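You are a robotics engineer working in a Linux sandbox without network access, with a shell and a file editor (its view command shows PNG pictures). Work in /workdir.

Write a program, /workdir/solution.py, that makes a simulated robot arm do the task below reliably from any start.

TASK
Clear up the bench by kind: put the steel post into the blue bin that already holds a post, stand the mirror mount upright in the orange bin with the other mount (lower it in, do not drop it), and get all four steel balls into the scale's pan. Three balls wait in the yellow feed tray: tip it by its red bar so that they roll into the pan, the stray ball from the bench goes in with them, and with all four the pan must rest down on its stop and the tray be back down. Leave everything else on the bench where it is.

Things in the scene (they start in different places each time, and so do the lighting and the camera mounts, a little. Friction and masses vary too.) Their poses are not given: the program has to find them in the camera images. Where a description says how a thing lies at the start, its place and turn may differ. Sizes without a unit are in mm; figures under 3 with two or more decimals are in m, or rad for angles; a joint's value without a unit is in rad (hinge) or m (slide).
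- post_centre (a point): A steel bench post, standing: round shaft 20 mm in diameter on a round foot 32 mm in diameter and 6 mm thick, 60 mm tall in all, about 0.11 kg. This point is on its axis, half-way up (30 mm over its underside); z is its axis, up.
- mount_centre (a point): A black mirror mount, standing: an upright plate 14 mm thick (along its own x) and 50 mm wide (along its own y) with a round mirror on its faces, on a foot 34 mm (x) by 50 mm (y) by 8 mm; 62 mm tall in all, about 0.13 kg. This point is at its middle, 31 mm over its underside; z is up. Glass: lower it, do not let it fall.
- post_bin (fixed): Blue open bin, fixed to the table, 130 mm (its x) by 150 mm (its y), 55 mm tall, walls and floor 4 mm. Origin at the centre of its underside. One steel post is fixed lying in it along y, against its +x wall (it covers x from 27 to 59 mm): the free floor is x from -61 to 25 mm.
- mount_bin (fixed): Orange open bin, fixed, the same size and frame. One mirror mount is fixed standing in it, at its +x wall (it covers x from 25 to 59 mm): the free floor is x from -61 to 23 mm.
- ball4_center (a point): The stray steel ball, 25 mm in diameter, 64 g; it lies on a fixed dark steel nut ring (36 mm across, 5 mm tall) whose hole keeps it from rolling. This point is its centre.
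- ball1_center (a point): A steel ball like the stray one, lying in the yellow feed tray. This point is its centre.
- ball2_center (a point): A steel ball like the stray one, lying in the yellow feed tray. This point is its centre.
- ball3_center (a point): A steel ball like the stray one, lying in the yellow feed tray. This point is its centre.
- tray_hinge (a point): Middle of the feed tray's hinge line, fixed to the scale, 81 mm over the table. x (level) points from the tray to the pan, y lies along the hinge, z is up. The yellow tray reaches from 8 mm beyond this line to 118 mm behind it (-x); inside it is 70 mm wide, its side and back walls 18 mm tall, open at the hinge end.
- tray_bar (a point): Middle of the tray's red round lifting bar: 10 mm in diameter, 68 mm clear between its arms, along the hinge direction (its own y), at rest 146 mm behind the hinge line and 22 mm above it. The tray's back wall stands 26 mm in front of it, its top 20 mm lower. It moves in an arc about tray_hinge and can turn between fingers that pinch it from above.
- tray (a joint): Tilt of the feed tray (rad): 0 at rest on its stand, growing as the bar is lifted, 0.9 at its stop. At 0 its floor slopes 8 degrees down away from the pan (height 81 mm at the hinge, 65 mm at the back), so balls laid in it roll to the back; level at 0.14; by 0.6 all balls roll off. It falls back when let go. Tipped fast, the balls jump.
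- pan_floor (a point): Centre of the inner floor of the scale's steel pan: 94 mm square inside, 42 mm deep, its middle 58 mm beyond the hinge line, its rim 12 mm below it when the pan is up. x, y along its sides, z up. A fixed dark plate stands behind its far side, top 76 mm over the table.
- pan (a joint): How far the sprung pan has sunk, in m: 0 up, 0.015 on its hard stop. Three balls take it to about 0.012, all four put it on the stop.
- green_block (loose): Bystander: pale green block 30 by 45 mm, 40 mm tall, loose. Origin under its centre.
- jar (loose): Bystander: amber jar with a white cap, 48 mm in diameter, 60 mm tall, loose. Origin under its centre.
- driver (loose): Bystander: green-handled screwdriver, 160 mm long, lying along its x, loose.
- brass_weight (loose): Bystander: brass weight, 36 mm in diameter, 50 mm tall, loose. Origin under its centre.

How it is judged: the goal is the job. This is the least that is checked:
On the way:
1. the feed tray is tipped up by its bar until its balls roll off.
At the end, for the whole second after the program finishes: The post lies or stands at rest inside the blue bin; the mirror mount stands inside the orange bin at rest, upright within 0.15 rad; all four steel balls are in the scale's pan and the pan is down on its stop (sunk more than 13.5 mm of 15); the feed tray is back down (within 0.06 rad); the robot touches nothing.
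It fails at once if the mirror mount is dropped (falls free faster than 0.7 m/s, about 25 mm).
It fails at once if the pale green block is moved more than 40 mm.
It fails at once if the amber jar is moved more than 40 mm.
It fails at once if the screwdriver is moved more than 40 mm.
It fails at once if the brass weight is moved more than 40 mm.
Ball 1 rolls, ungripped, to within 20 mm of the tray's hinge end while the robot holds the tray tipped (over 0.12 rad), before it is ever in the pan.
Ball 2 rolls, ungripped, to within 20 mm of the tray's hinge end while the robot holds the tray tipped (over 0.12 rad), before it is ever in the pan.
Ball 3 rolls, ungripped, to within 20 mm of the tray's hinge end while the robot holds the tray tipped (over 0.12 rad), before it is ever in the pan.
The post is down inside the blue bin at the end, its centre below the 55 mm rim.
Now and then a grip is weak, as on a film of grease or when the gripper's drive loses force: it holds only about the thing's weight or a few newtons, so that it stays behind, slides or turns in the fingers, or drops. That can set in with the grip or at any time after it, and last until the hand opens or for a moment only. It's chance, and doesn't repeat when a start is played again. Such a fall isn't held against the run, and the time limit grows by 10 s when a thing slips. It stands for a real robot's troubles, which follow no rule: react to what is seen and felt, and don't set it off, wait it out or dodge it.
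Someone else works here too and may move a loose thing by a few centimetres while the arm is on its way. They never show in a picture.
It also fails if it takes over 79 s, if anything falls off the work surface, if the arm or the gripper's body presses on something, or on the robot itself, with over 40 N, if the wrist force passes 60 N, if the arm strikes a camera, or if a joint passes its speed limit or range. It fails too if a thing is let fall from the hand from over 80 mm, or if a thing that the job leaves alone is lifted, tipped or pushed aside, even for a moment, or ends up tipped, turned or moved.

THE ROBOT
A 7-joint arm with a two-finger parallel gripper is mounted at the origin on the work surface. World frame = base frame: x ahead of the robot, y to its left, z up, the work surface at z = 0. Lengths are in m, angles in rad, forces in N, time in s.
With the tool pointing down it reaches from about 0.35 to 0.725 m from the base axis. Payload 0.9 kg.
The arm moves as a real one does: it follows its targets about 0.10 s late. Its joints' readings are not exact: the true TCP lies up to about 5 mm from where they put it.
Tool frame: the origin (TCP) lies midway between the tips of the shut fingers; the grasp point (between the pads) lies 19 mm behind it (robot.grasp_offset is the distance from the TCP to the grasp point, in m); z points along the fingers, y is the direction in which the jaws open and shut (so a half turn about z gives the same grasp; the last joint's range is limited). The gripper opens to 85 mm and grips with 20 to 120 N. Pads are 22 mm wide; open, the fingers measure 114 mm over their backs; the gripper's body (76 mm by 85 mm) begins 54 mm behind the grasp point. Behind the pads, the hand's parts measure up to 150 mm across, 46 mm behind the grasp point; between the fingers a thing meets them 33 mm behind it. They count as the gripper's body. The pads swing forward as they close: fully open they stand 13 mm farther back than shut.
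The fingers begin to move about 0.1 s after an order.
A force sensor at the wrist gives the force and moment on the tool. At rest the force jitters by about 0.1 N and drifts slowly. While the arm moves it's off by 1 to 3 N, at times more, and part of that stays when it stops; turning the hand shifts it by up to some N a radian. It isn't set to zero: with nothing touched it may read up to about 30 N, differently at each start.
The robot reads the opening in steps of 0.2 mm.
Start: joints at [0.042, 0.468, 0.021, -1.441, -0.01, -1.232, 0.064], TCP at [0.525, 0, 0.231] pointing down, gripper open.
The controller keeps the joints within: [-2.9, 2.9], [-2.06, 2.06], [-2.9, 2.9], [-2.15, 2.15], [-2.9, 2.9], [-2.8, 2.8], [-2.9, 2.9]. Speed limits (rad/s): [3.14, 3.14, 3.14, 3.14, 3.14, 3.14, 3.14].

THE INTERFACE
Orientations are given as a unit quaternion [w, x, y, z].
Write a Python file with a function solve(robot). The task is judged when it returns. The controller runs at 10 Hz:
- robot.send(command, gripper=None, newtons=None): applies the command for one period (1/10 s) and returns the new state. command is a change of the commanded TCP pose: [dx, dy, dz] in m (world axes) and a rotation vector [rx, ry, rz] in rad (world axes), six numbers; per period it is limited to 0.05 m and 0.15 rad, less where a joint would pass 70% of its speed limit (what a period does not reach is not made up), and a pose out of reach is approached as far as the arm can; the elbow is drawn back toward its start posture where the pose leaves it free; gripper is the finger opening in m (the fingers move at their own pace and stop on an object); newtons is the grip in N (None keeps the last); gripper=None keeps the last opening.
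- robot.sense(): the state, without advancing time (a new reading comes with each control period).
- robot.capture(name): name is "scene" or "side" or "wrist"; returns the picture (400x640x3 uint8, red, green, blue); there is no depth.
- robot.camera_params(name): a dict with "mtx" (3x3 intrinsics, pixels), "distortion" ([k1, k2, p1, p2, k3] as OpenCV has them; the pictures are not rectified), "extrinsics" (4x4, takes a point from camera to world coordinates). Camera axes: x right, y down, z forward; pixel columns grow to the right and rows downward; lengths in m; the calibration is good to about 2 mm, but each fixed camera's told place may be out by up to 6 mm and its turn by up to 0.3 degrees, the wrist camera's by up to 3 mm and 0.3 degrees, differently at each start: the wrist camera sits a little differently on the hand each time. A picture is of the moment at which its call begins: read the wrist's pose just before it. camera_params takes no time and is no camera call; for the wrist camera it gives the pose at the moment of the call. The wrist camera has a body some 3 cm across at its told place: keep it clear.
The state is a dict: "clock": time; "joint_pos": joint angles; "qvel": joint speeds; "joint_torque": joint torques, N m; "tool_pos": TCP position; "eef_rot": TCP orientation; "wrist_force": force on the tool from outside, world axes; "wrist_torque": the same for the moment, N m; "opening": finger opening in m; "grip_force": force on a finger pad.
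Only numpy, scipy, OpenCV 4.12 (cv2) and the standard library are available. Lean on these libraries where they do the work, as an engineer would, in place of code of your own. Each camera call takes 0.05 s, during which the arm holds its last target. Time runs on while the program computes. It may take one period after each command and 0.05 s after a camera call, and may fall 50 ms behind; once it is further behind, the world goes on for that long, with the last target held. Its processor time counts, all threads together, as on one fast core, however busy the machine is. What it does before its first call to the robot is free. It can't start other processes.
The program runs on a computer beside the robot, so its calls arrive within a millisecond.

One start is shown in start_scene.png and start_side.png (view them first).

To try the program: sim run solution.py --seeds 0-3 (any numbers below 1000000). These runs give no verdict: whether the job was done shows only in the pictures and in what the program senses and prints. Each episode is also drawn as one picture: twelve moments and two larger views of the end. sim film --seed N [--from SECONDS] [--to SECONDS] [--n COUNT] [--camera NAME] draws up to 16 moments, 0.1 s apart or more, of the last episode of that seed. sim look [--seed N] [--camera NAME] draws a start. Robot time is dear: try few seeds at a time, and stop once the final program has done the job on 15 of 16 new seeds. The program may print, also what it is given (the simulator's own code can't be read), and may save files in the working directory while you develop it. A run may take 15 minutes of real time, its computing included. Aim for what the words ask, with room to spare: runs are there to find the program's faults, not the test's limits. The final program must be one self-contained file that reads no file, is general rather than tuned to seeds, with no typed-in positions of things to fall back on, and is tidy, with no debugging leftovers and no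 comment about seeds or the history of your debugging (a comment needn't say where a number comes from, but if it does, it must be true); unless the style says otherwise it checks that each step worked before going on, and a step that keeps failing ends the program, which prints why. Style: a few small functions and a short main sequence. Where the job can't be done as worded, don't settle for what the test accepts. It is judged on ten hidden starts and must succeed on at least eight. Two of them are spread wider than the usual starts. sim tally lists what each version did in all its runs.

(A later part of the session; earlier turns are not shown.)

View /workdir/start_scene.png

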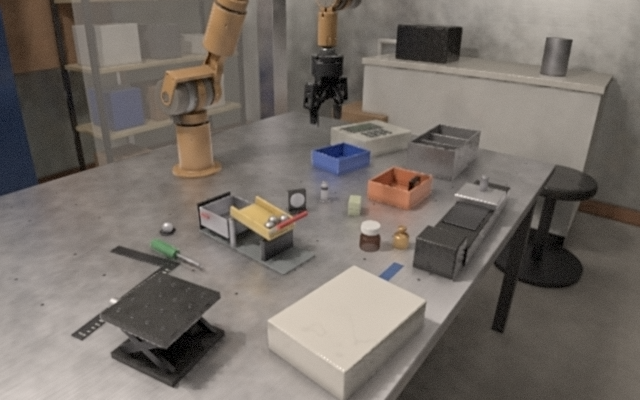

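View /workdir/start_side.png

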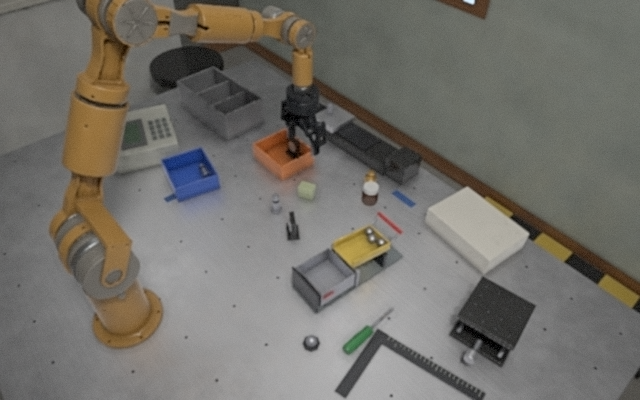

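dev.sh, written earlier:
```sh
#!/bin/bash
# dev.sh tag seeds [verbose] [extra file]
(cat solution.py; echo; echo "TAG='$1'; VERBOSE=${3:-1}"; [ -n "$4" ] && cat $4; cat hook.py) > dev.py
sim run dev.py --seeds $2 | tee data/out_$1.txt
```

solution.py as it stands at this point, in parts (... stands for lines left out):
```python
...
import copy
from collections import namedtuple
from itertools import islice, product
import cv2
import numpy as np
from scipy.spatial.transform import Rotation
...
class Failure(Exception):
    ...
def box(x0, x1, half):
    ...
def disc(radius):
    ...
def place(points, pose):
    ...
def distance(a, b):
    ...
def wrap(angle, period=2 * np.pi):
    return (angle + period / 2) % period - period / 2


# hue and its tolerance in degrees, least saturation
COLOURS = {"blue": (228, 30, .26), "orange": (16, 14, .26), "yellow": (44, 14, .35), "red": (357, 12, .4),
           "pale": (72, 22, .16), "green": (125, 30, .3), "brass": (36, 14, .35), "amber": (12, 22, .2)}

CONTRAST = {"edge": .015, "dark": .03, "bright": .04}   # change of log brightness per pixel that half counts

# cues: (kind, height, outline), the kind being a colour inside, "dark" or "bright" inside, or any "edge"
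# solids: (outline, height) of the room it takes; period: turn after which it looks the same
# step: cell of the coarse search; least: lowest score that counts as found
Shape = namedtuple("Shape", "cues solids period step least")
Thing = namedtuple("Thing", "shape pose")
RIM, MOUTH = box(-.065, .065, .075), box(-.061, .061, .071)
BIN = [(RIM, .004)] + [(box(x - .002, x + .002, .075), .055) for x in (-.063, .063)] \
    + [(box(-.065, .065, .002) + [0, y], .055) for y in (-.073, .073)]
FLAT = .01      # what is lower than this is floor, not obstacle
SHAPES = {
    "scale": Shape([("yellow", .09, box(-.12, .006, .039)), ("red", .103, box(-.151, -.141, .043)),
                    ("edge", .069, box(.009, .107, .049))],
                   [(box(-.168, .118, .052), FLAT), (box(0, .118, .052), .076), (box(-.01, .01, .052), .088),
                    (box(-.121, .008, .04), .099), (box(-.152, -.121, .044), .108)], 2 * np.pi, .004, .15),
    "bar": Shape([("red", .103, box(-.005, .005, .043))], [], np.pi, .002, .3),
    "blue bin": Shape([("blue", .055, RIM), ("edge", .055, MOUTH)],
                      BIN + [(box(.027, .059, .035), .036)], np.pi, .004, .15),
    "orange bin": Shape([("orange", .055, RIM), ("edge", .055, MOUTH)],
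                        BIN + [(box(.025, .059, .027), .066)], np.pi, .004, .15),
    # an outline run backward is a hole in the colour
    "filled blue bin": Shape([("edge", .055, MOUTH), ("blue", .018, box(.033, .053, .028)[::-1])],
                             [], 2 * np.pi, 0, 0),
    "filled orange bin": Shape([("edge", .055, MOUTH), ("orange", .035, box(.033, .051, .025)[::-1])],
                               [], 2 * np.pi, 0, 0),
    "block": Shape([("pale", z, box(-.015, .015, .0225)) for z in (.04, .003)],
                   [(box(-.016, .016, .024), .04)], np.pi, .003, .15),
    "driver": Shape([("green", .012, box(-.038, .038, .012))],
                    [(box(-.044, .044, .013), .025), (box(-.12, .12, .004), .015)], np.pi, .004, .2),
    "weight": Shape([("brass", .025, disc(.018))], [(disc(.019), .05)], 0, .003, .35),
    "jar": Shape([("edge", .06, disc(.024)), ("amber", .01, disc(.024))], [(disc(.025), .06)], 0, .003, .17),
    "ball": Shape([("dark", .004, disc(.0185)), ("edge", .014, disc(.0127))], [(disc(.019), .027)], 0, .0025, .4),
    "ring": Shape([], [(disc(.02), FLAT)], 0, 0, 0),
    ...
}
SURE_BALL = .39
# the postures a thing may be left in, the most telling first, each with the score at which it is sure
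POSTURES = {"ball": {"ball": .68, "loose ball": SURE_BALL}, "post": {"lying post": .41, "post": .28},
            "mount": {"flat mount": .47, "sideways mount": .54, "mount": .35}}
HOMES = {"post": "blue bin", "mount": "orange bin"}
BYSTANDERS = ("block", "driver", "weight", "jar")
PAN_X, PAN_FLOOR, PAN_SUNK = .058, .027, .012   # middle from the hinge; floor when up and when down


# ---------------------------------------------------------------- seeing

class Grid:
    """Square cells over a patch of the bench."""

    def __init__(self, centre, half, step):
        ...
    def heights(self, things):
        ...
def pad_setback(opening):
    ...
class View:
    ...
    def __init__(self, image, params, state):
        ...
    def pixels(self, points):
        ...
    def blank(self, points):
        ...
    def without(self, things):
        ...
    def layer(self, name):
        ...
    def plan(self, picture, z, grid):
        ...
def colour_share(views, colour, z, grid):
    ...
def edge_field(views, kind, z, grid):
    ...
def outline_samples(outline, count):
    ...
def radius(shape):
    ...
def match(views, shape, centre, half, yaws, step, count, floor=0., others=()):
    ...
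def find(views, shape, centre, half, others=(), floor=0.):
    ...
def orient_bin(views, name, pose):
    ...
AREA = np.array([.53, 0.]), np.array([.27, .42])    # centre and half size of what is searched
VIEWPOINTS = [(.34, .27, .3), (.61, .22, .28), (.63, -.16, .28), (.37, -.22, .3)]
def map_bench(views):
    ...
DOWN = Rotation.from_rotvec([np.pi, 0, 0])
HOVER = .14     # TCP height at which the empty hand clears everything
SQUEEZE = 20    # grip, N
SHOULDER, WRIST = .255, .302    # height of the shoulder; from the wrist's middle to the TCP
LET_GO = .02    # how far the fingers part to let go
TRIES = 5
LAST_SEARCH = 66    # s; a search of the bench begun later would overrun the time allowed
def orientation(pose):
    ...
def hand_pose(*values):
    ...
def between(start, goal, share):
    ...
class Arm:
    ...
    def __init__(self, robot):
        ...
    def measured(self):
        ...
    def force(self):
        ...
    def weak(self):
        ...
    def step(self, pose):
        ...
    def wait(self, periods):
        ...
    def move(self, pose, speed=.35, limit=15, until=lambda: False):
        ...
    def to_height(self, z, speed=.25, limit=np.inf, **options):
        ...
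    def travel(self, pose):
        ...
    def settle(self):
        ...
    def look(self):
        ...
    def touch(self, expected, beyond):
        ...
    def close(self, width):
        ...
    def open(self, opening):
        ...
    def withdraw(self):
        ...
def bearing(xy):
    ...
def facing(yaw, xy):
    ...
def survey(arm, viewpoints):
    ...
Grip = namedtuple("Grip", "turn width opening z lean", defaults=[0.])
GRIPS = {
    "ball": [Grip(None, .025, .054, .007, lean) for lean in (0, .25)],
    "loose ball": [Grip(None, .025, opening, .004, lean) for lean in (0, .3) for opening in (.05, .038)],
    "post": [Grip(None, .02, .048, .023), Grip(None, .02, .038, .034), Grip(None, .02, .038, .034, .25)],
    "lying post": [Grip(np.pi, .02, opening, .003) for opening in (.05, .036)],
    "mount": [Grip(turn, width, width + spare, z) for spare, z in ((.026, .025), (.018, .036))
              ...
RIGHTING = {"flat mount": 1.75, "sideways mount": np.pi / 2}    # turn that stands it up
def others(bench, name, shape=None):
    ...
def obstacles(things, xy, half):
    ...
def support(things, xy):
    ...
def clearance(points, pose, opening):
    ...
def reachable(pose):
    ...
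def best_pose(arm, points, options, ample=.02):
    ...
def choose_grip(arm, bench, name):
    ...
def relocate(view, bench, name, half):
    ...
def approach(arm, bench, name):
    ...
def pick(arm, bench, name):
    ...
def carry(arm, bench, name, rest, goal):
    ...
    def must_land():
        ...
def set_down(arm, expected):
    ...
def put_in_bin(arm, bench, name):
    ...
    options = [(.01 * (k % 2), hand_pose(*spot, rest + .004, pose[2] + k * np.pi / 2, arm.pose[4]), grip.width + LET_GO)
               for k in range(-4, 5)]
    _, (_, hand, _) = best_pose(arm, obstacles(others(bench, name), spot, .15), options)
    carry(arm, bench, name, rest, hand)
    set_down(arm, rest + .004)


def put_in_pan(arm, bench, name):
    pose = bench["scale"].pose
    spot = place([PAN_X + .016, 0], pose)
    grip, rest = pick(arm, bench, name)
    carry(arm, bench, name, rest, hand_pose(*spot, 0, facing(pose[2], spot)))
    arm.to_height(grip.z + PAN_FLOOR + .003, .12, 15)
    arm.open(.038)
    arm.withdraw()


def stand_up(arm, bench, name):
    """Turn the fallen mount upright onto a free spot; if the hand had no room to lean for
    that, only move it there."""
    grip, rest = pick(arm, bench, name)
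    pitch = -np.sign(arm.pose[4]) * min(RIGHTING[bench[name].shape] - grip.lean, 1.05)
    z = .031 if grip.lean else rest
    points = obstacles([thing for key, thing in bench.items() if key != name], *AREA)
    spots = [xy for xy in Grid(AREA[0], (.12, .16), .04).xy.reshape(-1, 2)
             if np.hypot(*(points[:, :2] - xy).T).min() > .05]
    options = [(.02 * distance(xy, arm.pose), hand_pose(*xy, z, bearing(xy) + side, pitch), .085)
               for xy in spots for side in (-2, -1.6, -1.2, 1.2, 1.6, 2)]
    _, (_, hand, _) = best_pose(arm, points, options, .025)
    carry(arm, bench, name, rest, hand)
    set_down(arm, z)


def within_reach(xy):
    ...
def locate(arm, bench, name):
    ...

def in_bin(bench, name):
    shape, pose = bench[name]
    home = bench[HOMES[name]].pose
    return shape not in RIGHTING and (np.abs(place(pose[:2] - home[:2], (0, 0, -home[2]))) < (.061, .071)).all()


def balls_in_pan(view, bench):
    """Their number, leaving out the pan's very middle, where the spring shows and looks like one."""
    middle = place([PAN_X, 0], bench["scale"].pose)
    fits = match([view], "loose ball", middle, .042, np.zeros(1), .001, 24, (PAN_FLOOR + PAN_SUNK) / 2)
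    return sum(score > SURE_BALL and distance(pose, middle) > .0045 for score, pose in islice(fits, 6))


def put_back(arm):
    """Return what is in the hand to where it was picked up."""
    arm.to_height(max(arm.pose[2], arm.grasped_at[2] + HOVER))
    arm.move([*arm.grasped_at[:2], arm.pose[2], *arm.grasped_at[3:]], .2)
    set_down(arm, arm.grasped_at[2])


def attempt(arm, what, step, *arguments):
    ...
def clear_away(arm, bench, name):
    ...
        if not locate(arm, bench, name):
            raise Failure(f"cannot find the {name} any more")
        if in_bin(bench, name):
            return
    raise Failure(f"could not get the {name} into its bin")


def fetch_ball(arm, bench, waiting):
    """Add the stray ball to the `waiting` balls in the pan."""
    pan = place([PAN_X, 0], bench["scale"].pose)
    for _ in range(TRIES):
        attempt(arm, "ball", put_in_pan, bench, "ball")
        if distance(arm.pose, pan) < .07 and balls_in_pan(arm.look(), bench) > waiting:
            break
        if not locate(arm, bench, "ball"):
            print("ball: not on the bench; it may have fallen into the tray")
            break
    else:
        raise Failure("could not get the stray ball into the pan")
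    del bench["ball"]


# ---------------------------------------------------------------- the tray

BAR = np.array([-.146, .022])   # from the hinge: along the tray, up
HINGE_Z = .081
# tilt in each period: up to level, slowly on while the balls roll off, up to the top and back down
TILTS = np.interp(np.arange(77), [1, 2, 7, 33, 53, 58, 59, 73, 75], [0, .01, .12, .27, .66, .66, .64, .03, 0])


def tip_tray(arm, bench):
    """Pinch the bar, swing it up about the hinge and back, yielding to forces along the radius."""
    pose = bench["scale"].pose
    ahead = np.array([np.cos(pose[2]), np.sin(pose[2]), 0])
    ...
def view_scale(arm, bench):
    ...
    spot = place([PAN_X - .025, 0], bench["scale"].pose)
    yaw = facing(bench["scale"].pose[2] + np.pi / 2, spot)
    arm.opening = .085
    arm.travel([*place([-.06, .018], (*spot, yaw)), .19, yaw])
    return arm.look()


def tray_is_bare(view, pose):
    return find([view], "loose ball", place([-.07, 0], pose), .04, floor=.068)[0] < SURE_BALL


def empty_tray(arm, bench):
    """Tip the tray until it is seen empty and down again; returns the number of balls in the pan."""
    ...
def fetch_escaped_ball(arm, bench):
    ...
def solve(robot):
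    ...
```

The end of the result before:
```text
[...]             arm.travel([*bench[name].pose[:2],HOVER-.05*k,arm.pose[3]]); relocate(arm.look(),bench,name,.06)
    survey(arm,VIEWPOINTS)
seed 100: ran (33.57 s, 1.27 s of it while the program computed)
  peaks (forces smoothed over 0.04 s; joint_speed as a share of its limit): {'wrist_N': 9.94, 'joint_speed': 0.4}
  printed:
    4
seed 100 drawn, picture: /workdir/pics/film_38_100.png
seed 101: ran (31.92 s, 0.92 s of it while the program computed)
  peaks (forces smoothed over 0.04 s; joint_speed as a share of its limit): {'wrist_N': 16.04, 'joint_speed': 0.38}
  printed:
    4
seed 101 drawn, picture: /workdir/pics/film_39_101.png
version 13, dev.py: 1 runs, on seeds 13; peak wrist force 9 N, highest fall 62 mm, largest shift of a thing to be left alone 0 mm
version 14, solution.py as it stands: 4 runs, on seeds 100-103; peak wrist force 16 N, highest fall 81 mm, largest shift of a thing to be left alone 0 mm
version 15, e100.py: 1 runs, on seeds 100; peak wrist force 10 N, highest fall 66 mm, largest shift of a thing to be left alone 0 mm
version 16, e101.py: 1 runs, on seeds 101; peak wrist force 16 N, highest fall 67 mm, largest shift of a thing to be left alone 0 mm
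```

```bash
cd /workdir && for s in 102 103; do (cat solution.py exp5.py; echo "TAG=$s") > e$s.py; sim run e$s.py --seeds $s | head -5; done; sim tally | tail -3; cat data/out_c.txt | grep -v shot4 | head -50
```

```text
seed 102: ran (42.1 s, 0.9 s of it while the program computed)
  peaks (forces smoothed over 0.04 s; joint_speed as a share of its limit): {'wrist_N': 15.93, 'joint_speed': 0.41}; upsets: ['post was moved 26 mm at 7.9 s']
  printed:
    ball: the grip went weak
    4
seed 103: ran (32.38 s, 0.88 s of it while the program computed)
  peaks (forces smoothed over 0.04 s; joint_speed as a share of its limit): {'wrist_N': 12.04, 'joint_speed': 0.4}; upsets: ['post was moved 18 mm at 7.8 s']
  printed:
    4
seed 103 drawn, picture: /workdir/pics/film_41_103.png
version 16, e101.py: 1 runs, on seeds 101; peak wrist force 16 N, highest fall 67 mm, largest shift of a thing to be left alone 0 mm
version 17, e102.py: 1 runs, on seeds 102; peak wrist force 16 N, highest fall 82 mm, largest shift of a thing to be left alone 0 mm
version 18, e103.py: 1 runs, on seeds 103; peak wrist force 12 N, highest fall 65 mm, largest shift of a thing to be left alone 0 mm
seed 2: ran (52.73 s, 1.48 s of it while the program computed)
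  peaks (forces smoothed over 0.04 s; joint_speed as a share of its limit): {'wrist_N': 59.17, 'joint_speed': 0.7}; upsets: ['post was moved 19 mm at 8.8 s']
  printed:
    data/run_c_682629743.pkl
      t=8.6 shot5 ball 0.93 [0.425  0.1535 0.    ] [0. 0.]
      t=9.7 shot6 ball 0.75 [0.426  0.1535 0.    ] [1. 0.]
      t=15.8 shot7 loose ball 0.29 [0.375 0.116 0.   ] [  5. -24.]
      t=17.5 shot9 loose ball 0.54 [0.419 0.148 0.   ] [49.  8.]
    ball Thing(shape='loose ball', pose=array([0.419, 0.148, 0.   ]))
      t=18.4 shot10 loose ball 0.56 [0.37  0.112 0.   ] [-49. -36.]
      t=19.3 shot11 loose ball 0.72 [0.37  0.113 0.   ] [0. 1.]
      t=20.9 shot12 post 0.36 [0.562 0.075 0.   ] [18. -7.]
      t=21.4 shot13 post 0.36 [0.564 0.076 0.   ] [2. 1.]
      t=22.4 shot14 post 0.39 [0.564 0.074 0.   ] [ 0. -2.]
      t=27.0 shot15 post 0.09 [ 0.58  -0.041  0.   ] [ 10. -21.]
      t=27.0 shot15 lying post 0.26 [ 0.563  -0.04    2.2408] [ -7. -20.]
      t=28.7 shot17 post 0.39 [ 0.567 -0.054  0.   ] [ -3. -34.]
      t=29.0 shot17 lying post 0.32 [0.634  0.094  0.0128] [ 64. 114.]
    post Thing(shape='post', pose=array([ 0.567, -0.054,  0.   ]))
      t=29.9 shot18 post 0.40 [ 0.568 -0.055  0.   ] [ 1. -1.]
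      t=30.5 shot19 post 0.42 [ 0.568 -0.054  0.   ] [0. 1.]
      t=32.4 shot20 mount 0.67 [ 0.424  -0.028  -1.6452] [2. 0.]
      t=33.3 shot21 mount 0.59 [ 0.424 -0.027 -1.608] [0. 1.]
      t=41.9 shot22 mount 0.08 [ 0.346  -0.043  -0.4172] [-24.  17.]
      t=41.9 shot22 flat mount 0.05 [ 0.346  -0.044   3.2426] [-24.  16.]
      t=41.9 shot22 sideways mount 0.29 [ 0.355  -0.061  -0.0551] [-15.  -1.]
      t=43.7 shot24 mount 0.72 [ 0.298  -0.046   0.1782] [-72.  14.]
      t=43.8 shot24 flat mount 0.34 [ 0.287  -0.052   0.2483] [-83.   8.]
      t=43.8 shot24 sideways mount 0.37 [ 0.295  -0.052  -1.4233] [-75.   8.]
    mount Thing(shape='mount', pose=array([ 0.298 , -0.046 ,  0.1782]))
      t=44.7 shot25 mount 0.74 [ 0.298  -0.046   0.1782] [0. 0.]
      t=45.2 shot26 mount 0.63 [ 0.299  -0.046   0.1782] [1. 0.]
seed 4: ran (58.02 s, 1.42 s of it while the program computed)
  peaks (forces smoothed over 0.04 s; joint_speed as a share of its limit): {'wrist_N': 56.85, 'joint_speed': 0.7}
  printed:
    data/run_c_682629723.pkl
      t=7.9 shot5 driver 0.11 [ 0.403  -0.379   0.1231] [32.  3.]
      t=7.9 shot5 ball 0.89 [ 0.426  -0.3045  0.    ] [-0.5 -1.5]
      t=9.0 shot6 ball 0.72 [ 0.427  -0.3055  0.    ] [ 1. -1.]
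      t=16.4 shot7 loose ball 0.74 [ 0.589 -0.023  0.   ] [ -1. -23.]
    ball Thing(shape='loose ball', pose=array([ 0.589, -0.023,  0.   ]))
      t=16.9 shot8 loose ball 0.80 [ 0.589 -0.023  0.   ] [ 0. -0.]
      t=17.4 shot9 loose ball 0.76 [ 0.59  -0.023  0.   ] [1. 0.]
      t=19.2 shot10 post 0.52 [0.594 0.167 0.   ] [3. 6.]
      t=20.1 shot11 post 0.45 [0.595 0.168 0.   ] [1. 1.]
      t=24.4 shot12 post 0.18 [0.616 0.116 0.   ] [  6. -24.]
      t=24.4 shot12 lying post 0.27 [0.606  0.118  2.7261] [ -4. -22.]
      t=26.1 shot14 post 0.58 [0.61  0.104 0.   ] [  0. -36.]
      t=26.4 shot14 lying post 0.32 [0.564  0.239  3.0569] [-46.  99.]
    post Thing(shape='post', pose=array([0.61 , 0.104, 0.   ]))
```

```bash
cd /workdir && sim film --seed 102 --from 32.6 --to 34.1 --n 16 --camera wrist
```

```text
picture: /workdir/pics/part_4_102.png
```

View /workdir/pics/part_4_102.png

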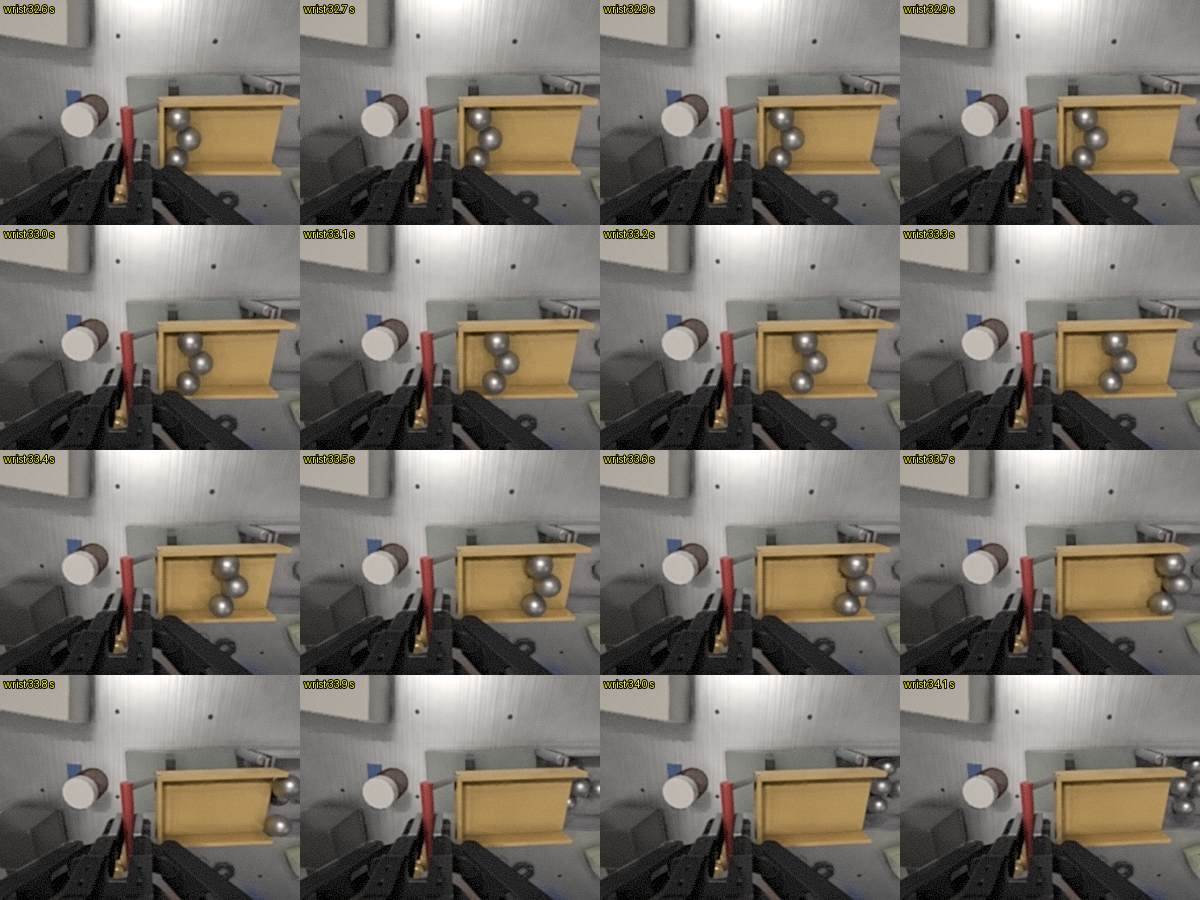

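```bash
cd /workdir && (cat solution.py exp4.py; echo "TAG=102") > e102.py; sim run e102.py --seeds 102 | head -5; sim tally | tail -1;  sim film --seed 102 --from 12.5 --to 14 --n 16 --camera wrist
```

```text
seed 102: ran (21.86 s, 0.81 s of it while the program computed)
  peaks (forces smoothed over 0.04 s; joint_speed as a share of its limit): {'wrist_N': 7.64, 'joint_speed': 0.44}; upsets: ['post was moved 26 mm at 8.1 s']
  printed:
    4
seed 102 drawn, picture: /workdir/pics/film_42_102.png
version 19, e102.py: 1 runs, on seeds 102; peak wrist force 8 N, highest fall 62 mm, largest shift of a thing to be left alone 0 mm
picture: /workdir/pics/part_5_102.png
```

```bash
cd /workdir && cat > t11.py <<'E'
import pickle,glob
from solution import *
tiles=[]
for f in sorted(glob.glob('data/run_[bdefghijk]_*.pkl')):
    L=pickle.load(open(f,'rb'))
    sc=[x for x in L['finds'] if x[2]=='scale']
    bars=[x for x in L['finds'] if x[2]=='bar' and np.isscalar(x[4]) and x[4]<.02]
    if not sc or not bars: continue
    pose=sc[0][-1][1]; middle=place([PAN_X,0],pose)
    n,im,p,st=L['shots'][bars[-1][0]-1]; v=View(im,p,st)
    out=[]
    for s,q in islice(match([v],"loose ball",middle,.042,np.zeros(1),.001,24,.0195),6):
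        if s<.3: continue
        g=Grid(q,.011,.001); r=np.hypot(*(g.xy-q[:2]).T)
        e=np.abs(edge_field([v],"bright",.032,g))
        pl=v.plan(v.layer("grey"),.032,g)
        gm=np.hypot(cv2.Sobel(pl,-1,1,0),cv2.Sobel(pl,-1,0,1))/8
        m=(r>.004)&(r<.0095)
        out.append(f"{s:.2f}@{distance(q,middle)*1e3:.0f} e{np.median(e[m]):.2f} g{np.median(gm[m]):.3f}")
    print(f[5:12],' | '.join(out))
    g=Grid(middle,.05,.0005); t=v.plan(v.layer("grey"),.032,g); t=(t-t.min())/(np.percentile(t,99.5)-t.min())
    tiles.append((t.clip(0,1)*255).astype(np.uint8))
while len(tiles)%7: tiles.append(tiles[0]*0)
cv2.imwrite('m.png',np.vstack([np.hstack(tiles[i:i+7]) for i in range(0,len(tiles),7)]))
E
python3 t11.py; grep -h " mount 0\| flat mount\| sideways" data/out_i.txt | grep -v shot4
```

View /workdir/m.png

```text
run_d_9 0.59@49 e0.65 g0.064 | 0.58@4 e0.70 g0.071 | 0.54@42 e0.60 g0.057 | 0.52@34 e0.80 g0.092 | 0.47@32 e0.62 g0.060
run_d_9 0.60@26 e0.66 g0.065 | 0.59@45 e0.69 g0.070 | 0.58@4 e0.52 g0.049 | 0.57@43 e0.59 g0.057 | 0.41@34 e0.22 g0.025
run_d_9 0.67@1 e0.63 g0.061 | 0.64@50 e0.53 g0.050 | 0.63@36 e0.72 g0.075 | 0.55@31 e0.66 g0.065 | 0.53@47 e0.70 g0.071
run_e_3 0.63@40 e0.70 g0.069 | 0.61@8 e0.67 g0.064 | 0.60@35 e0.74 g0.076 | 0.55@45 e0.77 g0.082
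run_f_3 0.55@38 e0.75 g0.079 | 0.52@39 e0.75 g0.078 | 0.52@12 e0.69 g0.067 | 0.51@36 e0.79 g0.088
run_g_6 0.68@9 e0.56 g0.051 | 0.61@29 e0.71 g0.070 | 0.59@48 e0.72 g0.072 | 0.59@38 e0.70 g0.069
run_h_6 0.58@47 e0.83 g0.100 | 0.55@48 e0.87 g0.115 | 0.55@37 e0.85 g0.107 | 0.49@12 e0.72 g0.073 | 0.31@10 e0.77 g0.082
run_i_6 0.74@45 e0.79 g0.087 | 0.72@11 e0.70 g0.069 | 0.62@32 e0.80 g0.092 | 0.59@47 e0.80 g0.091 | 0.35@30 e0.37 g0.035
run_i_6 0.62@34 e0.71 g0.071 | 0.62@45 e0.70 g0.070 | 0.59@49 e0.67 g0.065 | 0.53@12 e0.64 g0.060 | 0.34@55 e0.45 g0.041
run_i_6 0.69@31 e0.84 g0.105 | 0.63@25 e0.80 g0.090 | 0.59@31 e0.78 g0.084 | 0.58@6 e0.74 g0.077 | 0.31@57 e0.28 g0.028
run_j_6 0.55@12 e0.75 g0.078 | 0.55@33 e0.67 g0.065 | 0.47@33 e0.76 g0.081 | 0.46@31 e0.75 g0.077
run_k_5 0.62@29 e0.62 g0.057 | 0.62@32 e0.71 g0.071 | 0.58@3 e0.65 g0.061 | 0.56@37 e0.50 g0.045
      t=27.7 shot11 mount 0.74 [ 0.602 -0.006 -0.901] [ 1. -2.]
      t=28.5 shot12 mount 0.66 [ 0.602 -0.007 -0.901] [ 0. -1.]
      t=36.6 shot13 flat mount 0.33 [ 0.39    0.3287 -1.8704] [-10.  -2.]
      t=36.6 shot13 sideways mount 0.41 [0.419  0.3387 1.5677] [19.  8.]
      t=36.6 shot13 mount 0.59 [0.4    0.3317 0.0293] [-0.  1.]
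      t=32.0 shot12 mount 0.61 [ 0.507 -0.084 -0.194] [-2.  0.]
      t=32.9 shot13 mount 0.54 [ 0.508 -0.084 -0.194] [1. 0.]
      t=41.0 shot14 flat mount 0.29 [0.3644 0.264  0.22  ] [3. 9.]
      t=41.0 shot14 sideways mount 0.36 [ 0.3644  0.258  -2.9507] [3. 3.]
      t=41.0 shot14 mount 0.44 [ 0.3754  0.259  -1.3475] [14.  4.]
      t=19.1 shot8 mount 0.56 [ 0.448  -0.251   1.1084] [0. 2.]
      t=30.6 shot11 mount 0.70 [ 0.448  -0.251   1.1457] [0. 0.]
      t=31.5 shot12 mount 0.56 [ 0.448  -0.251   1.1829] [0. 0.]
      t=40.5 shot13 flat mount 0.31 [ 0.6462  0.2328 -2.0964] [-11.  -1.]
      t=40.5 shot13 sideways mount 0.39 [0.6792 0.2368 1.345 ] [22.  3.]
      t=40.6 shot13 mount 0.48 [ 0.6602  0.2318 -0.1195] [ 3. -2.]
```

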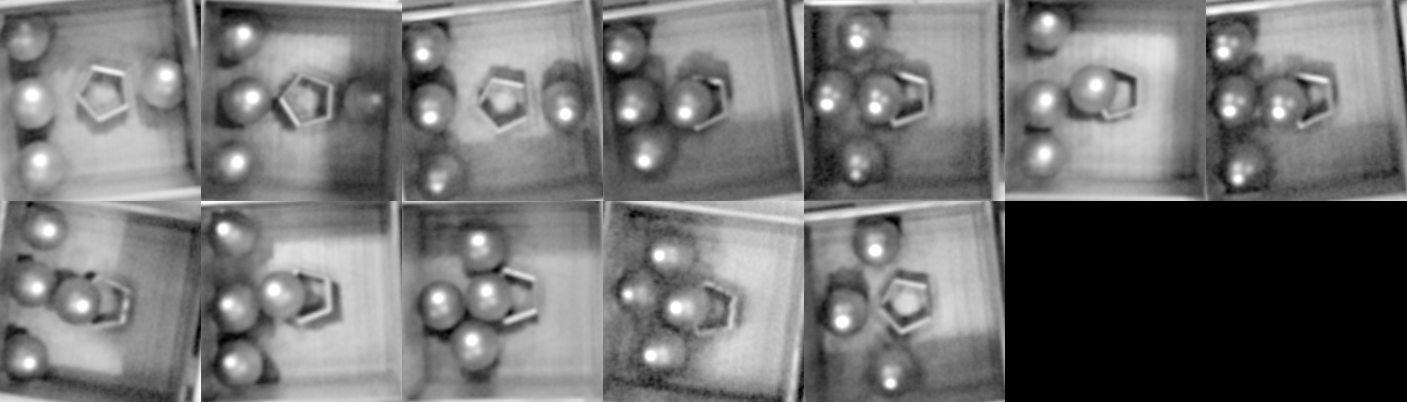

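```bash
cd /workdir && cat > t12.py <<'E'
import pickle,glob
from solution import *
D=[]
for f in sorted(glob.glob('data/run_[bdefghijk]_*.pkl')):
    L=pickle.load(open(f,'rb'))
    sc=[x for x in L['finds'] if x[2]=='scale']
    bars=[x for x in L['finds'] if x[2]=='bar' and np.isscalar(x[4]) and x[4]<.02]
    if not sc or not bars: continue
    pose=sc[0][-1][1]; middle=place([PAN_X,0],pose)
    n,im,p,st=L['shots'][bars[-1][0]-1]; D.append((f[5:12],View(im,p,st),middle))
    for n,im,p,st in L['shots'][5:]:
        if distance(st['tool_pos'],middle)<.03 and st['opening']<.05: D.append((f[5:12]+' hover',View(im,p,st),middle))
for r in (.008,.009,.010):
  SHAPES['t']=SHAPES['loose ball']._replace(cues=SHAPES['loose ball'].cues+[("bright",.018,disc(r))])
  print(r)
  for f,v,middle in D:
    print(f,' '.join(f"{s:.2f}@{distance(q,middle)*1e3:.0f}" for s,q in islice(match([v],"t",middle,.042,np.zeros(1),.001,24,.016),6)))
E
python3 t12.py
```

```text
0.008
run_d_9 0.57@33 0.55@42 0.52@49 0.52@33 0.46@3 0.25@19
run_d_9 0.60@27 0.58@45 0.53@45 0.39@2 0.29@34 0.22@23
run_d_9 0.60@37 0.52@31 0.52@48 0.51@51 0.43@2 0.24@23
run_e_3 0.61@9 0.61@36 0.59@46 0.57@39 0.21@26 0.17@22
run_e_3 hover 0.48@18 0.19@40 0.13@33 0.11@7 0.08@37 0.08@27
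run_f_3 0.56@40 0.55@37 0.53@40 0.51@14 0.19@25 0.17@28
run_f_3 hover 0.47@20 0.24@36 0.15@38 0.13@41 0.12@12 0.11@35
run_g_6 0.59@9 0.58@30 0.56@48 0.55@40 0.27@38 0.22@28
run_g_6 hover 0.45@15 0.21@35 0.19@43 0.11@25 0.11@40 0.09@47
run_h_6 0.59@37 0.59@49 0.59@48 0.53@12 0.24@26 0.20@9
run_h_6 hover 0.55@19 0.24@38 0.15@42 0.15@47 0.11@37 0.11@50
run_i_6 0.71@45 0.63@11 0.62@48 0.62@33 0.32@31 0.19@22
run_i_6 hover 0.53@19 0.24@34 0.23@47 0.12@39 0.12@43 0.12@34
run_i_6 0.61@35 0.60@46 0.56@50 0.55@13 0.25@26 0.23@27
run_i_6 hover 0.46@19 0.24@29 0.16@36 0.16@57 0.14@32 0.14@42
run_i_6 0.71@31 0.66@26 0.61@31 0.59@8 0.20@22 0.20@38
run_i_6 hover 0.51@17 0.16@36 0.11@39 0.10@21 0.10@20 0.10@51
run_j_6 0.56@12 0.53@34 0.52@34 0.50@31 0.22@35 0.17@17
run_j_6 hover 0.52@21 0.21@52 0.21@44 0.16@32 0.16@41 0.15@27
run_k_5 0.60@32 0.57@31 0.48@38 0.45@1 0.22@42 0.17@39
0.009
run_d_9 0.55@42 0.54@33 0.53@45 0.50@33 0.35@1 0.24@19
run_d_9 0.55@27 0.52@45 0.50@45 0.35@1 0.26@33 0.23@23
run_d_9 0.54@36 0.48@47 0.47@31 0.43@2 0.41@49 0.23@24
run_e_3 0.59@46 0.56@35 0.54@9 0.51@38 0.21@26 0.16@24
run_e_3 hover 0.45@19 0.18@34 0.12@33 0.11@7 0.09@39 0.08@37
run_f_3 0.54@37 0.52@40 0.51@36 0.45@12 0.19@25 0.17@28
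run_f_3 hover 0.44@20 0.24@36 0.16@39 0.14@40 0.11@11 0.10@35
run_g_6 0.56@29 0.56@46 0.53@40 0.52@9 0.27@38 0.21@28
run_g_6 hover 0.43@15 0.21@35 0.19@43 0.11@25 0.11@36 0.08@25
run_h_6 0.56@37 0.53@45 0.51@47 0.44@12 0.23@26 0.17@26
run_h_6 hover 0.48@19 0.24@36 0.17@42 0.13@47 0.10@6 0.09@47
run_i_6 0.63@46 0.60@33 0.59@48 0.51@11 0.34@31 0.17@21
run_i_6 hover 0.42@17 0.25@34 0.24@47 0.12@39 0.12@42 0.11@34
run_i_6 0.55@45 0.55@34 0.47@48 0.47@11 0.24@26 0.22@28
run_i_6 hover 0.41@21 0.25@27 0.16@37 0.14@43 0.14@57 0.12@50
run_i_6 0.67@31 0.61@26 0.55@30 0.53@8 0.26@35 0.22@52
run_i_6 hover 0.47@16 0.17@36 0.11@39 0.10@20 0.09@20 0.08@41
run_j_6 0.52@12 0.50@33 0.49@34 0.45@31 0.24@35 0.18@17
run_j_6 hover 0.44@19 0.21@53 0.19@30 0.17@44 0.16@40 0.16@40
run_k_5 0.52@31 0.52@32 0.44@2 0.38@37 0.24@43 0.17@41
0.01
run_d_9 0.54@42 0.53@48 0.50@33 0.46@33 0.33@1 0.21@23
run_d_9 0.46@27 0.43@45 0.41@44 0.32@2 0.25@33 0.24@31
run_d_9 0.49@35 0.43@31 0.40@47 0.38@48 0.36@2 0.22@24
run_e_3 0.50@35 0.50@47 0.49@9 0.44@37 0.21@26 0.18@20
run_e_3 hover 0.40@18 0.21@40 0.14@8 0.10@27 0.10@38 0.07@30
run_f_3 0.52@36 0.50@11 0.47@35 0.39@40 0.17@25 0.16@26
run_f_3 hover 0.38@24 0.24@36 0.17@38 0.14@40 0.12@7 0.10@24
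run_g_6 0.54@29 0.53@9 0.51@46 0.45@40 0.28@38 0.23@27
run_g_6 hover 0.39@16 0.22@35 0.20@43 0.12@25 0.11@40 0.09@37
run_h_6 0.48@36 0.45@45 0.44@47 0.40@15 0.22@27 0.17@26
run_h_6 hover 0.36@17 0.25@39 0.15@41 0.13@41 0.11@9 0.10@24
run_i_6 0.49@12 0.48@33 0.47@47 0.38@46 0.36@31 0.18@21
run_i_6 hover 0.35@21 0.26@34 0.24@47 0.12@40 0.12@44 0.12@40
run_i_6 0.55@32 0.52@44 0.46@10 0.41@47 0.26@25 0.19@21
run_i_6 hover 0.36@21 0.25@26 0.17@37 0.13@32 0.12@55 0.09@42
run_i_6 0.59@31 0.57@24 0.53@6 0.53@28 0.25@35 0.23@26
run_i_6 hover 0.43@15 0.18@36 0.10@20 0.10@42 0.09@39 0.08@24
run_j_6 0.49@9 0.44@34 0.42@28 0.40@31 0.24@31 0.17@17
run_j_6 hover 0.35@16 0.21@30 0.18@52 0.17@48 0.16@35 0.16@29
run_k_5 0.45@30 0.42@3 0.41@32 0.34@34 0.27@44 0.17@41
```

```bash
cd /workdir && sed -i '/^for r in/,$d' t12.py && cat >> t12.py <<'E'
for f,v,middle in D:
    out=[]
    for s,q in islice(match([v],"loose ball",middle,.042,np.zeros(1),.001,24,.016),6):
        if s<.33: continue
        g=Grid(q,.014,.001); r=np.hypot(*(g.xy-q[:2]).T).T; pl=v.plan(v.layer("grey"),.029,g)
        ring=lambda a,b: pl[(r>a)&(r<b)]
        out.append(f"{s:.2f}@{distance(q,middle)*1e3:2.0f} {ring(.005,.008).mean()-ring(.0095,.012).mean():5.2f}")
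    print(f,' | '.join(out))
E
python3 t12.py
```

```text
run_d_9 0.59@ 4 -0.16 | 0.58@42  0.25 | 0.57@49  0.26 | 0.56@33  0.33 | 0.48@33  0.27
run_d_9 0.61@27  0.20 | 0.59@ 4 -0.10 | 0.57@45  0.18 | 0.56@44  0.15 | 0.42@35  0.04
run_d_9 0.66@ 1 -0.01 | 0.65@51  0.16 | 0.61@36  0.27 | 0.56@31  0.19 | 0.52@47  0.25
run_e_3 0.65@ 9  0.24 | 0.61@41  0.21 | 0.58@36  0.32 | 0.55@46  0.34
run_e_3 hover 0.48@18  0.22
run_f_3 0.57@40  0.28 | 0.53@40  0.27 | 0.52@37  0.41 | 0.51@14  0.25
run_f_3 hover 0.51@21  0.16
run_g_6 0.69@ 9  0.15 | 0.62@29  0.20 | 0.59@47  0.25 | 0.59@40  0.17
run_g_6 hover 0.60@16  0.12
run_h_6 0.56@49  0.32 | 0.55@48  0.37 | 0.54@37  0.41 | 0.54@12  0.25
run_h_6 hover 0.53@19  0.29
run_i_6 0.75@11  0.16 | 0.74@45  0.18 | 0.62@47  0.24 | 0.61@32  0.20 | 0.33@31  0.17
run_i_6 hover 0.65@20  0.15
run_i_6 0.64@46  0.27 | 0.63@35  0.26 | 0.60@50  0.26 | 0.57@13  0.18 | 0.34@55 -0.22
run_i_6 hover 0.52@20  0.18
run_i_6 0.70@31  0.33 | 0.63@26  0.31 | 0.59@ 8  0.25 | 0.59@31  0.23
run_i_6 hover 0.59@17  0.20
run_j_6 0.54@34  0.23 | 0.52@10  0.30 | 0.49@34  0.31 | 0.49@32  0.23
run_j_6 hover 0.52@21  0.23
run_k_5 0.62@32  0.23 | 0.61@29  0.06 | 0.58@ 1  0.07 | 0.56@38  0.18
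```

```bash
cd /workdir && sed -i '/^for f,v,middle in D/,$d' t12.py && cat >> t12.py <<'E'
for r1,r2 in ((.009,.013),(.010,.014),(.011,.0145)):
  SHAPES['t']=Shape([("dark",.024,disc(r1)),("bright",.024,disc(r2)),("bright",.024,disc(.005))],[],0,.001,0)
  print(r1)
  for f,v,middle in D:
    if 'hover' in f: continue
    s,q=next(match([v],"t",middle,.007,np.zeros(1),.001,24))
    b=[f"{s:.2f}@{distance(p,middle)*1e3:.0f}/{distance(p,q)*1e3:.0f}" for s,p in islice(match([v],"loose ball",middle,.042,np.zeros(1),.001,24,.016),6) if s>.39 and distance(p,middle)<.015]
    print(f,f"{s:.2f}@{distance(q,middle)*1e3:.0f}",b)
E
python3 t12.py
```

```text
0.009
run_d_9 0.38@4 ['0.59@4/1']
run_d_9 0.36@4 ['0.59@4/1']
run_d_9 0.32@3 ['0.66@1/2']
run_e_3 0.31@1 ['0.65@9/8']
run_f_3 0.34@1 ['0.51@14/14']
run_g_6 0.15@7 ['0.69@9/12']
run_h_6 0.31@1 ['0.54@12/13']
run_i_6 0.45@2 ['0.75@11/13']
run_i_6 0.20@4 ['0.57@13/15']
run_i_6 0.38@7 ['0.59@8/13']
run_j_6 0.32@6 ['0.52@10/14']
run_k_5 0.31@3 ['0.58@1/2']
0.01
run_d_9 0.62@4 ['0.59@4/1']
run_d_9 0.55@3 ['0.59@4/1']
run_d_9 0.47@3 ['0.66@1/2']
run_e_3 0.31@1 ['0.65@9/7']
run_f_3 0.32@1 ['0.51@14/13']
run_g_6 0.28@7 ['0.69@9/12']
run_h_6 0.27@0 ['0.54@12/12']
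run_i_6 0.44@1 ['0.75@11/12']
run_i_6 0.20@4 ['0.57@13/14']
run_i_6 0.46@5 ['0.59@8/12']
run_j_6 0.35@5 ['0.52@10/13']
run_k_5 0.48@3 ['0.58@1/2']
0.011
run_d_9 0.62@4 ['0.59@4/0']
run_d_9 0.49@4 ['0.59@4/1']
run_d_9 0.46@3 ['0.66@1/2']
run_e_3 0.29@1 ['0.65@9/7']
run_f_3 0.32@1 ['0.51@14/13']
run_g_6 0.30@8 ['0.69@9/12']
run_h_6 0.28@0 ['0.54@12/12']
run_i_6 0.40@1 ['0.75@11/12']
run_i_6 0.20@4 ['0.57@13/14']
run_i_6 0.46@6 ['0.59@8/12']
run_j_6 0.36@5 ['0.52@10/13']
run_k_5 0.40@3 ['0.58@1/2']
```

```bash
cd /workdir && cp solution.py v14.py && python3 - <<'E'
s=open('solution.py').read()
def r(a,b):
    global s
    assert s.count(a)==1,a
    s=s.replace(a,b)
def cut(a,b):
    global s
    i=s.index(a); j=s.index(b,i); s=s[:i]+s[j:]
r('''    "ring": Shape(''','''    "spring": Shape([("bright", .024, disc(.005)), ("dark", .024, disc(.01)), ("bright", .024, disc(.014))],
                    [], 0, 0, .3),
    "ring": Shape(''')
r('''PAN_X, PAN_FLOOR, PAN_SUNK = .058, .027, .012   # middle from the hinge; floor when up and when down
''','')
cut('def put_in_pan','def stand_up')
cut('def balls_in_pan','def put_back')
cut('def fetch_ball','# ---------------------------------------------------------------- the tray')
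r('--- the tray\n\n','--- the scale\n\n')
r('''HINGE_Z = .081
''','''HINGE_Z = .081
PAN_X, PAN_FLOOR = .058, .015   # the pan's middle from the hinge; its floor's height under three balls
''')
s=s[:s.index('def tray_is_bare')]+'''def balls_in_pan(view, pose):
    """Their number, leaving out the spring, which shows in the pan's middle and looks like one."""
    middle, unturned = place([PAN_X, 0], pose), np.zeros(1)
    shows, spring = next(match([view], "spring", middle, .008, unturned, .001, 24))
    fits = islice(match([view], "loose ball", middle, .042, unturned, .001, 24, PAN_FLOOR), 6)
    return sum(score > SURE_BALL and (shows < SHAPES["spring"].least or distance(xy, spring) > .004)
               for score, xy in fits)


def check_scale(arm, bench, wanted):
    """Count the balls in the pan. Tip the tray again while it is not down, or while the pan
    has fewer than wanted and the tray still holds one."""
    pose = bench["scale"].pose
    for _ in range(TRIES):
        view = view_scale(arm, bench)
        count = balls_in_pan(view, pose)
        if find([view], "bar", place([BAR[0], 0], pose), .012)[0] < SHAPES["bar"].least:
            print("tray: its bar is not seen at rest")
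        elif count < wanted and find([view], "loose ball", place([-.07, 0], pose), .04, floor=.068)[0] > SURE_BALL:
            print("tray: a ball is still in it")
        else:
            return count
        attempt(arm, "tray", tip_tray, bench)
    raise Failure("could not empty the tray and put it back down")


def empty_tray(arm, bench):
    attempt(arm, "tray", tip_tray, bench)
    if check_scale(arm, bench, 3) < 3:
        print("tray: empty, but fewer than three balls are seen in the pan")


def put_in_pan(arm, bench):
    """Let the ball go just above the tops of the others, on the side that they roll away from."""
    pose = bench["scale"].pose
    spot = place([PAN_X - .015, 0], pose)
    grip, rest = pick(arm, bench, "ball")
    carry(arm, bench, "ball", rest, hand_pose(*spot, 0, facing(pose[2], spot)))
    arm.to_height(grip.z + PAN_FLOOR + grip.width + .002, .12, 15)
    arm.wait(1)
    arm.open(.038)


def fill_pan(arm, bench):
    """Bring the stray ball, and any that has escaped, until four are seen in the pan."""
    for _ in range(TRIES):
        attempt(arm, "ball", put_in_pan, bench)
        over_scale = support([bench["scale"]], arm.pose) > 0
        if not over_scale and locate(arm, bench, "ball"):
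            continue
        if check_scale(arm, bench, 4) >= 4:
            return
        if not over_scale or arm.state["clock"] > LAST_SEARCH or not locate(arm, bench, "ball"):
            raise Failure("fewer than four balls are seen in the pan, and no other was found in time")
    raise Failure("could not get all the balls into the pan")


def solve(robot):
    arm = Arm(robot)
    try:
        bench = map_bench([arm.look()] + survey(arm, VIEWPOINTS))
        clear_away(arm, bench, "post")
        clear_away(arm, bench, "mount")
        empty_tray(arm, bench)
        fill_pan(arm, bench)
        print("done")
    except Failure as why:
        print("stopped:", why)
'''
open('solution.py','w').write(s)
h=open('hook.py').read()
i=h.index('_bip=');j=h.index('class Spy')
h=h[:i]+'''_bip=balls_in_pan
def balls_in_pan(view,pose):
    n=_bip(view,pose); middle = place([PAN_X, 0], pose)
    sh,sp=next(match([view], "spring", middle, .008, np.zeros(1), .001, 24))
    print('  pan',n,round(sh,2),[(round(s,2),round(distance(p,sp)*1e3)) for s,p in islice(match([view], "loose ball", middle, .042, np.zeros(1), .001, 24, .015),6)]); return n
'''+h[j:]
open('hook.py','w').write(h)
E
awk 'length>120' solution.py; python3 -m pyflakes solution.py 2>&1 | head; ./dev.sh l 100,102,104,105 1 | grep -v shot4; sim tally | tail -2
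```

```text
seed 100: ran (55.07 s, 0.87 s of it while the program computed)
  peaks (forces smoothed over 0.04 s; joint_speed as a share of its limit): {'wrist_N': 16.74, 'joint_speed': 0.5}
  printed:
    data/run_l_590059532.pkl
      t=8.3 shot5 mount 0.53 [ 0.54   -0.078   0.4758] [-2. -1.]
      t=8.3 shot5 post 0.39 [ 0.463 -0.135  0.   ] [-1.  0.]
      t=9.2 shot6 post 0.47 [ 0.463 -0.136  0.   ] [ 0. -1.]
      t=17.5 shot7 lying post 0.37 [ 0.4203  0.2941 -0.3668] [-14.   5.]
      t=17.5 shot7 post 0.52 [0.4323 0.2901 0.    ] [-2.  1.]
      t=19.1 shot8 block 0.17 [ 0.468  -0.005  -1.7788] [-13.  -5.]
      t=19.1 shot8 mount 0.66 [ 0.541  -0.078   0.4758] [1. 0.]
      t=20.0 shot9 mount 0.60 [ 0.542  -0.078   0.4758] [1. 0.]
      t=27.5 shot10 flat mount 0.30 [ 0.6213  0.1968 -0.4015] [ 4. -4.]
      t=27.5 shot10 sideways mount 0.39 [0.6363 0.2108 1.695 ] [19. 10.]
      t=27.5 shot10 mount 0.43 [0.6203 0.2008 0.1037] [3. 0.]
      t=29.5 shot11 bar 0.73 [ 0.6188 -0.2646  0.0404] [1. 1.]
      pan 3 0.49 [(0.63, 25), (0.51, 30), (0.48, 2), (0.45, 36), (0.27, 50), (0.25, 52)]
      t=41.4 shot12 bar 0.80 [ 0.6168 -0.2646  0.0404] [-1.  1.]
      t=42.9 shot13 ball 0.88 [0.6    0.0415 0.    ] [1.5 1.5]
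      t=43.9 shot14 ball 0.70 [0.6    0.0415 0.    ] [0. 0.]
      pan 4 0.2 [(0.64, 25), (0.62, 8), (0.56, 30), (0.5, 34), (0.25, 53), (0.22, 53)]
      t=53.8 shot15 bar 0.81 [ 0.6168 -0.2636  0.0404] [-1.  2.]
    done
seed 102: ran (56.2 s, 0.95 s of it while the program computed)
  peaks (forces smoothed over 0.04 s; joint_speed as a share of its limit): {'wrist_N': 12.63, 'joint_speed': 0.45}; upsets: ['post was moved 26 mm at 7.9 s']
  printed:
    data/run_l_589649355.pkl
      t=8.7 shot5 weight 0.72 [ 0.715 -0.016  0.   ] [-0.  1.]
      t=8.7 shot5 post 0.30 [ 0.585 -0.012  0.   ] [-19.   7.]
      t=9.1 shot6 post 0.36 [ 0.585 -0.011  0.   ] [0. 1.]
      t=10.1 shot7 post 0.39 [ 0.581 -0.01   0.   ] [-4.  1.]
      t=17.4 shot8 lying post 0.25 [ 0.459   0.1621 -0.1146] [-10.   1.]
      t=17.4 shot8 post 0.45 [0.469  0.1591 0.    ] [ 0. -2.]
      t=19.4 shot9 driver 0.69 [ 0.37   -0.381   0.0478] [0. 2.]
      t=19.4 shot9 mount 0.73 [ 0.332 -0.3    0.848] [-2.  0.]
      t=20.2 shot10 mount 0.62 [ 0.333 -0.3    0.848] [1. 0.]
      t=29.4 shot11 flat mount 0.31 [0.646  0.2111 1.7455] [-6.  6.]
      t=29.4 shot11 sideways mount 0.42 [0.672  0.2131 1.6314] [20.  8.]
      t=29.4 shot11 mount 0.64 [ 0.653   0.2051 -0.0079] [1. 0.]
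      t=31.2 shot12 bar 0.72 [ 0.6907 -0.1562  0.0924] [-2.  0.]
      pan 4 0.3 [(0.67, 19), (0.66, 35), (0.63, 37), (0.44, 4), (0.3, 52), (0.28, 37)]
      t=43.0 shot13 bar 0.64 [ 0.6857 -0.1522  0.0924] [-7.  4.]
      t=44.0 shot14 block 0.23 [ 0.414  -0.054   0.5925] [-10.  -7.]
      t=44.0 shot14 ball 0.96 [ 0.532 -0.003  0.   ] [-2.5 -1.5]
      t=45.0 shot15 ball 0.79 [ 0.532 -0.003  0.   ] [0. 0.]
      pan 4 0.28 [(0.71, 13), (0.66, 33), (0.62, 16), (0.6, 34), (0.32, 52), (0.26, 34)]
      t=54.9 shot16 bar 0.66 [ 0.6857 -0.1532  0.0924] [-7.  3.]
    done
seed 104: ran (56.28 s, 0.78 s of it while the program computed)
  peaks (forces smoothed over 0.04 s; joint_speed as a share of its limit): {'wrist_N': 13.93, 'joint_speed': 0.48}
  printed:
    data/run_l_589938472.pkl
      t=8.5 shot5 post 0.43 [0.417 0.051 0.   ] [0. 0.]
      t=9.4 shot6 post 0.56 [0.417 0.051 0.   ] [0. 0.]
      t=16.9 shot7 lying post 0.24 [ 0.3042  0.2766 -0.4425] [-9.  5.]
      t=16.9 shot7 post 0.44 [0.3112 0.2716 0.    ] [-2.  0.]
      t=19.1 shot8 driver 0.23 [ 0.365  -0.384   0.0854] [0. 6.]
      t=19.1 shot8 mount 0.63 [ 0.424  -0.314   0.9968] [ 0. -1.]
      t=20.0 shot9 mount 0.51 [ 0.423  -0.315   0.9596] [-1. -1.]
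      t=29.1 shot10 flat mount 0.33 [ 0.574   0.2186 -1.9269] [-7. -2.]
      t=29.1 shot10 sideways mount 0.46 [0.603  0.2286 1.5041] [22.  8.]
      t=29.1 shot10 mount 0.55 [ 0.584   0.2206 -0.0079] [3. 0.]
      t=30.9 shot11 bar 0.78 [ 0.6575 -0.1835  0.0751] [1. 0.]
      pan 3 0.39 [(0.75, 36), (0.68, 31), (0.6, 40), (0.44, 2), (0.25, 52), (0.22, 38)]
      t=42.8 shot12 bar 0.74 [ 0.6555 -0.1825  0.0751] [-1.  1.]
      t=44.1 shot13 ball 0.89 [0.6115 0.0495 0.    ] [1.5 1. ]
      t=45.1 shot14 ball 0.70 [0.6125 0.0495 0.    ] [1. 0.]
      pan 4 0.37 [(0.75, 34), (0.7, 13), (0.63, 29), (0.6, 39), (0.28, 53), (0.23, 38)]
      t=55.0 shot15 bar 0.72 [ 0.6555 -0.1845  0.0751] [-1. -1.]
    done
seed 105: ran (61.8 s, 0.9 s of it while the program computed)
  peaks (forces smoothed over 0.04 s; joint_speed as a share of its limit): {'wrist_N': 13.95, 'joint_speed': 0.41}; upsets: ['post was moved 29 mm at 8.1 s']
  printed:
    data/run_l_589948182.pkl
      t=8.7 shot5 weight 0.78 [0.707 0.019 0.   ] [0. 0.]
      t=8.7 shot5 jar 0.34 [ 0.752 -0.069  0.   ] [0. 2.]
      t=8.7 shot5 mount 0.30 [ 0.542  -0.015   0.1409] [3. 0.]
      t=8.7 shot5 post 0.53 [ 0.668 -0.023  0.   ] [24. 19.]
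      t=9.7 shot6 post 0.38 [ 0.671 -0.02   0.   ] [3. 3.]
      t=10.6 shot7 post 0.49 [ 0.669 -0.022  0.   ] [-2. -2.]
      t=11.6 shot8 post 0.48 [ 0.67  -0.021  0.   ] [1. 1.]
      t=12.5 shot9 post 0.51 [ 0.669 -0.022  0.   ] [-1. -1.]
      t=13.4 shot10 post 0.45 [ 0.67  -0.021  0.   ] [1. 1.]
    post: lost sight of the post
      t=13.7 shot11 lying post 0.23 [ 0.66   -0.03   -2.6875] [-9. -8.]
      t=13.7 shot11 post 0.45 [ 0.67  -0.021  0.   ] [1. 1.]
      t=14.7 shot12 weight 0.77 [0.708 0.019 0.   ] [1. 0.]
      t=14.7 shot12 jar 0.31 [ 0.753 -0.069  0.   ] [1. 0.]
      t=14.7 shot12 post 0.39 [ 0.665 -0.025  0.   ] [-5. -4.]
      t=15.6 shot13 post 0.51 [ 0.669 -0.022  0.   ] [4. 3.]
      t=25.4 shot14 lying post 0.32 [ 0.33    0.307  -0.1146] [-9.  1.]
      t=25.4 shot14 post 0.46 [0.341 0.307 0.   ] [2. 1.]
      t=27.0 shot15 block 0.21 [0.455  0.007  0.4677] [2. 0.]
      t=27.0 shot15 mount 0.62 [ 0.538  -0.015   0.1782] [-1.  0.]
      t=27.9 shot16 mount 0.53 [ 0.539  -0.015   0.1782] [1. 0.]
      t=35.1 shot17 flat mount 0.30 [0.491  0.1507 1.6325] [-7.  4.]
      t=35.1 shot17 sideways mount 0.42 [0.517  0.1517 1.5677] [19.  5.]
      t=35.1 shot17 mount 0.51 [0.499  0.1437 0.0665] [ 1. -3.]
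      t=37.0 shot18 bar 0.62 [ 0.7115 -0.1721 -0.0808] [-4.  3.]
      pan 3 0.43 [(0.73, 34), (0.66, 33), (0.61, 34), (0.53, 3), (0.37, 23), (0.37, 39)]
      t=48.7 shot19 bar 0.78 [ 0.7105 -0.1691 -0.0808] [-5.  6.]
      t=50.5 shot20 ball 0.88 [ 0.4135 -0.195   0.    ] [-0.5  0. ]
      pan 4 0.39 [(0.73, 32), (0.69, 32), (0.67, 18), (0.65, 34), (0.38, 24), (0.37, 3)]
      t=60.5 shot21 bar 0.75 [ 0.7105 -0.1691 -0.0808] [-5.  6.]
    done
seed 100 drawn, picture: /workdir/pics/film_46_100.png
seed 102 drawn, picture: /workdir/pics/film_46_102.png
seed 104 drawn, picture: /workdir/pics/film_46_104.png
seed 105 drawn, picture: /workdir/pics/film_46_105.png
4 run
version 20, dev.py: 4 runs, on seeds 100,102,104-105; peak wrist force 17 N, highest fall 76 mm, largest shift of a thing to be left alone 0 mm
The program as it stands hasn't run.
```

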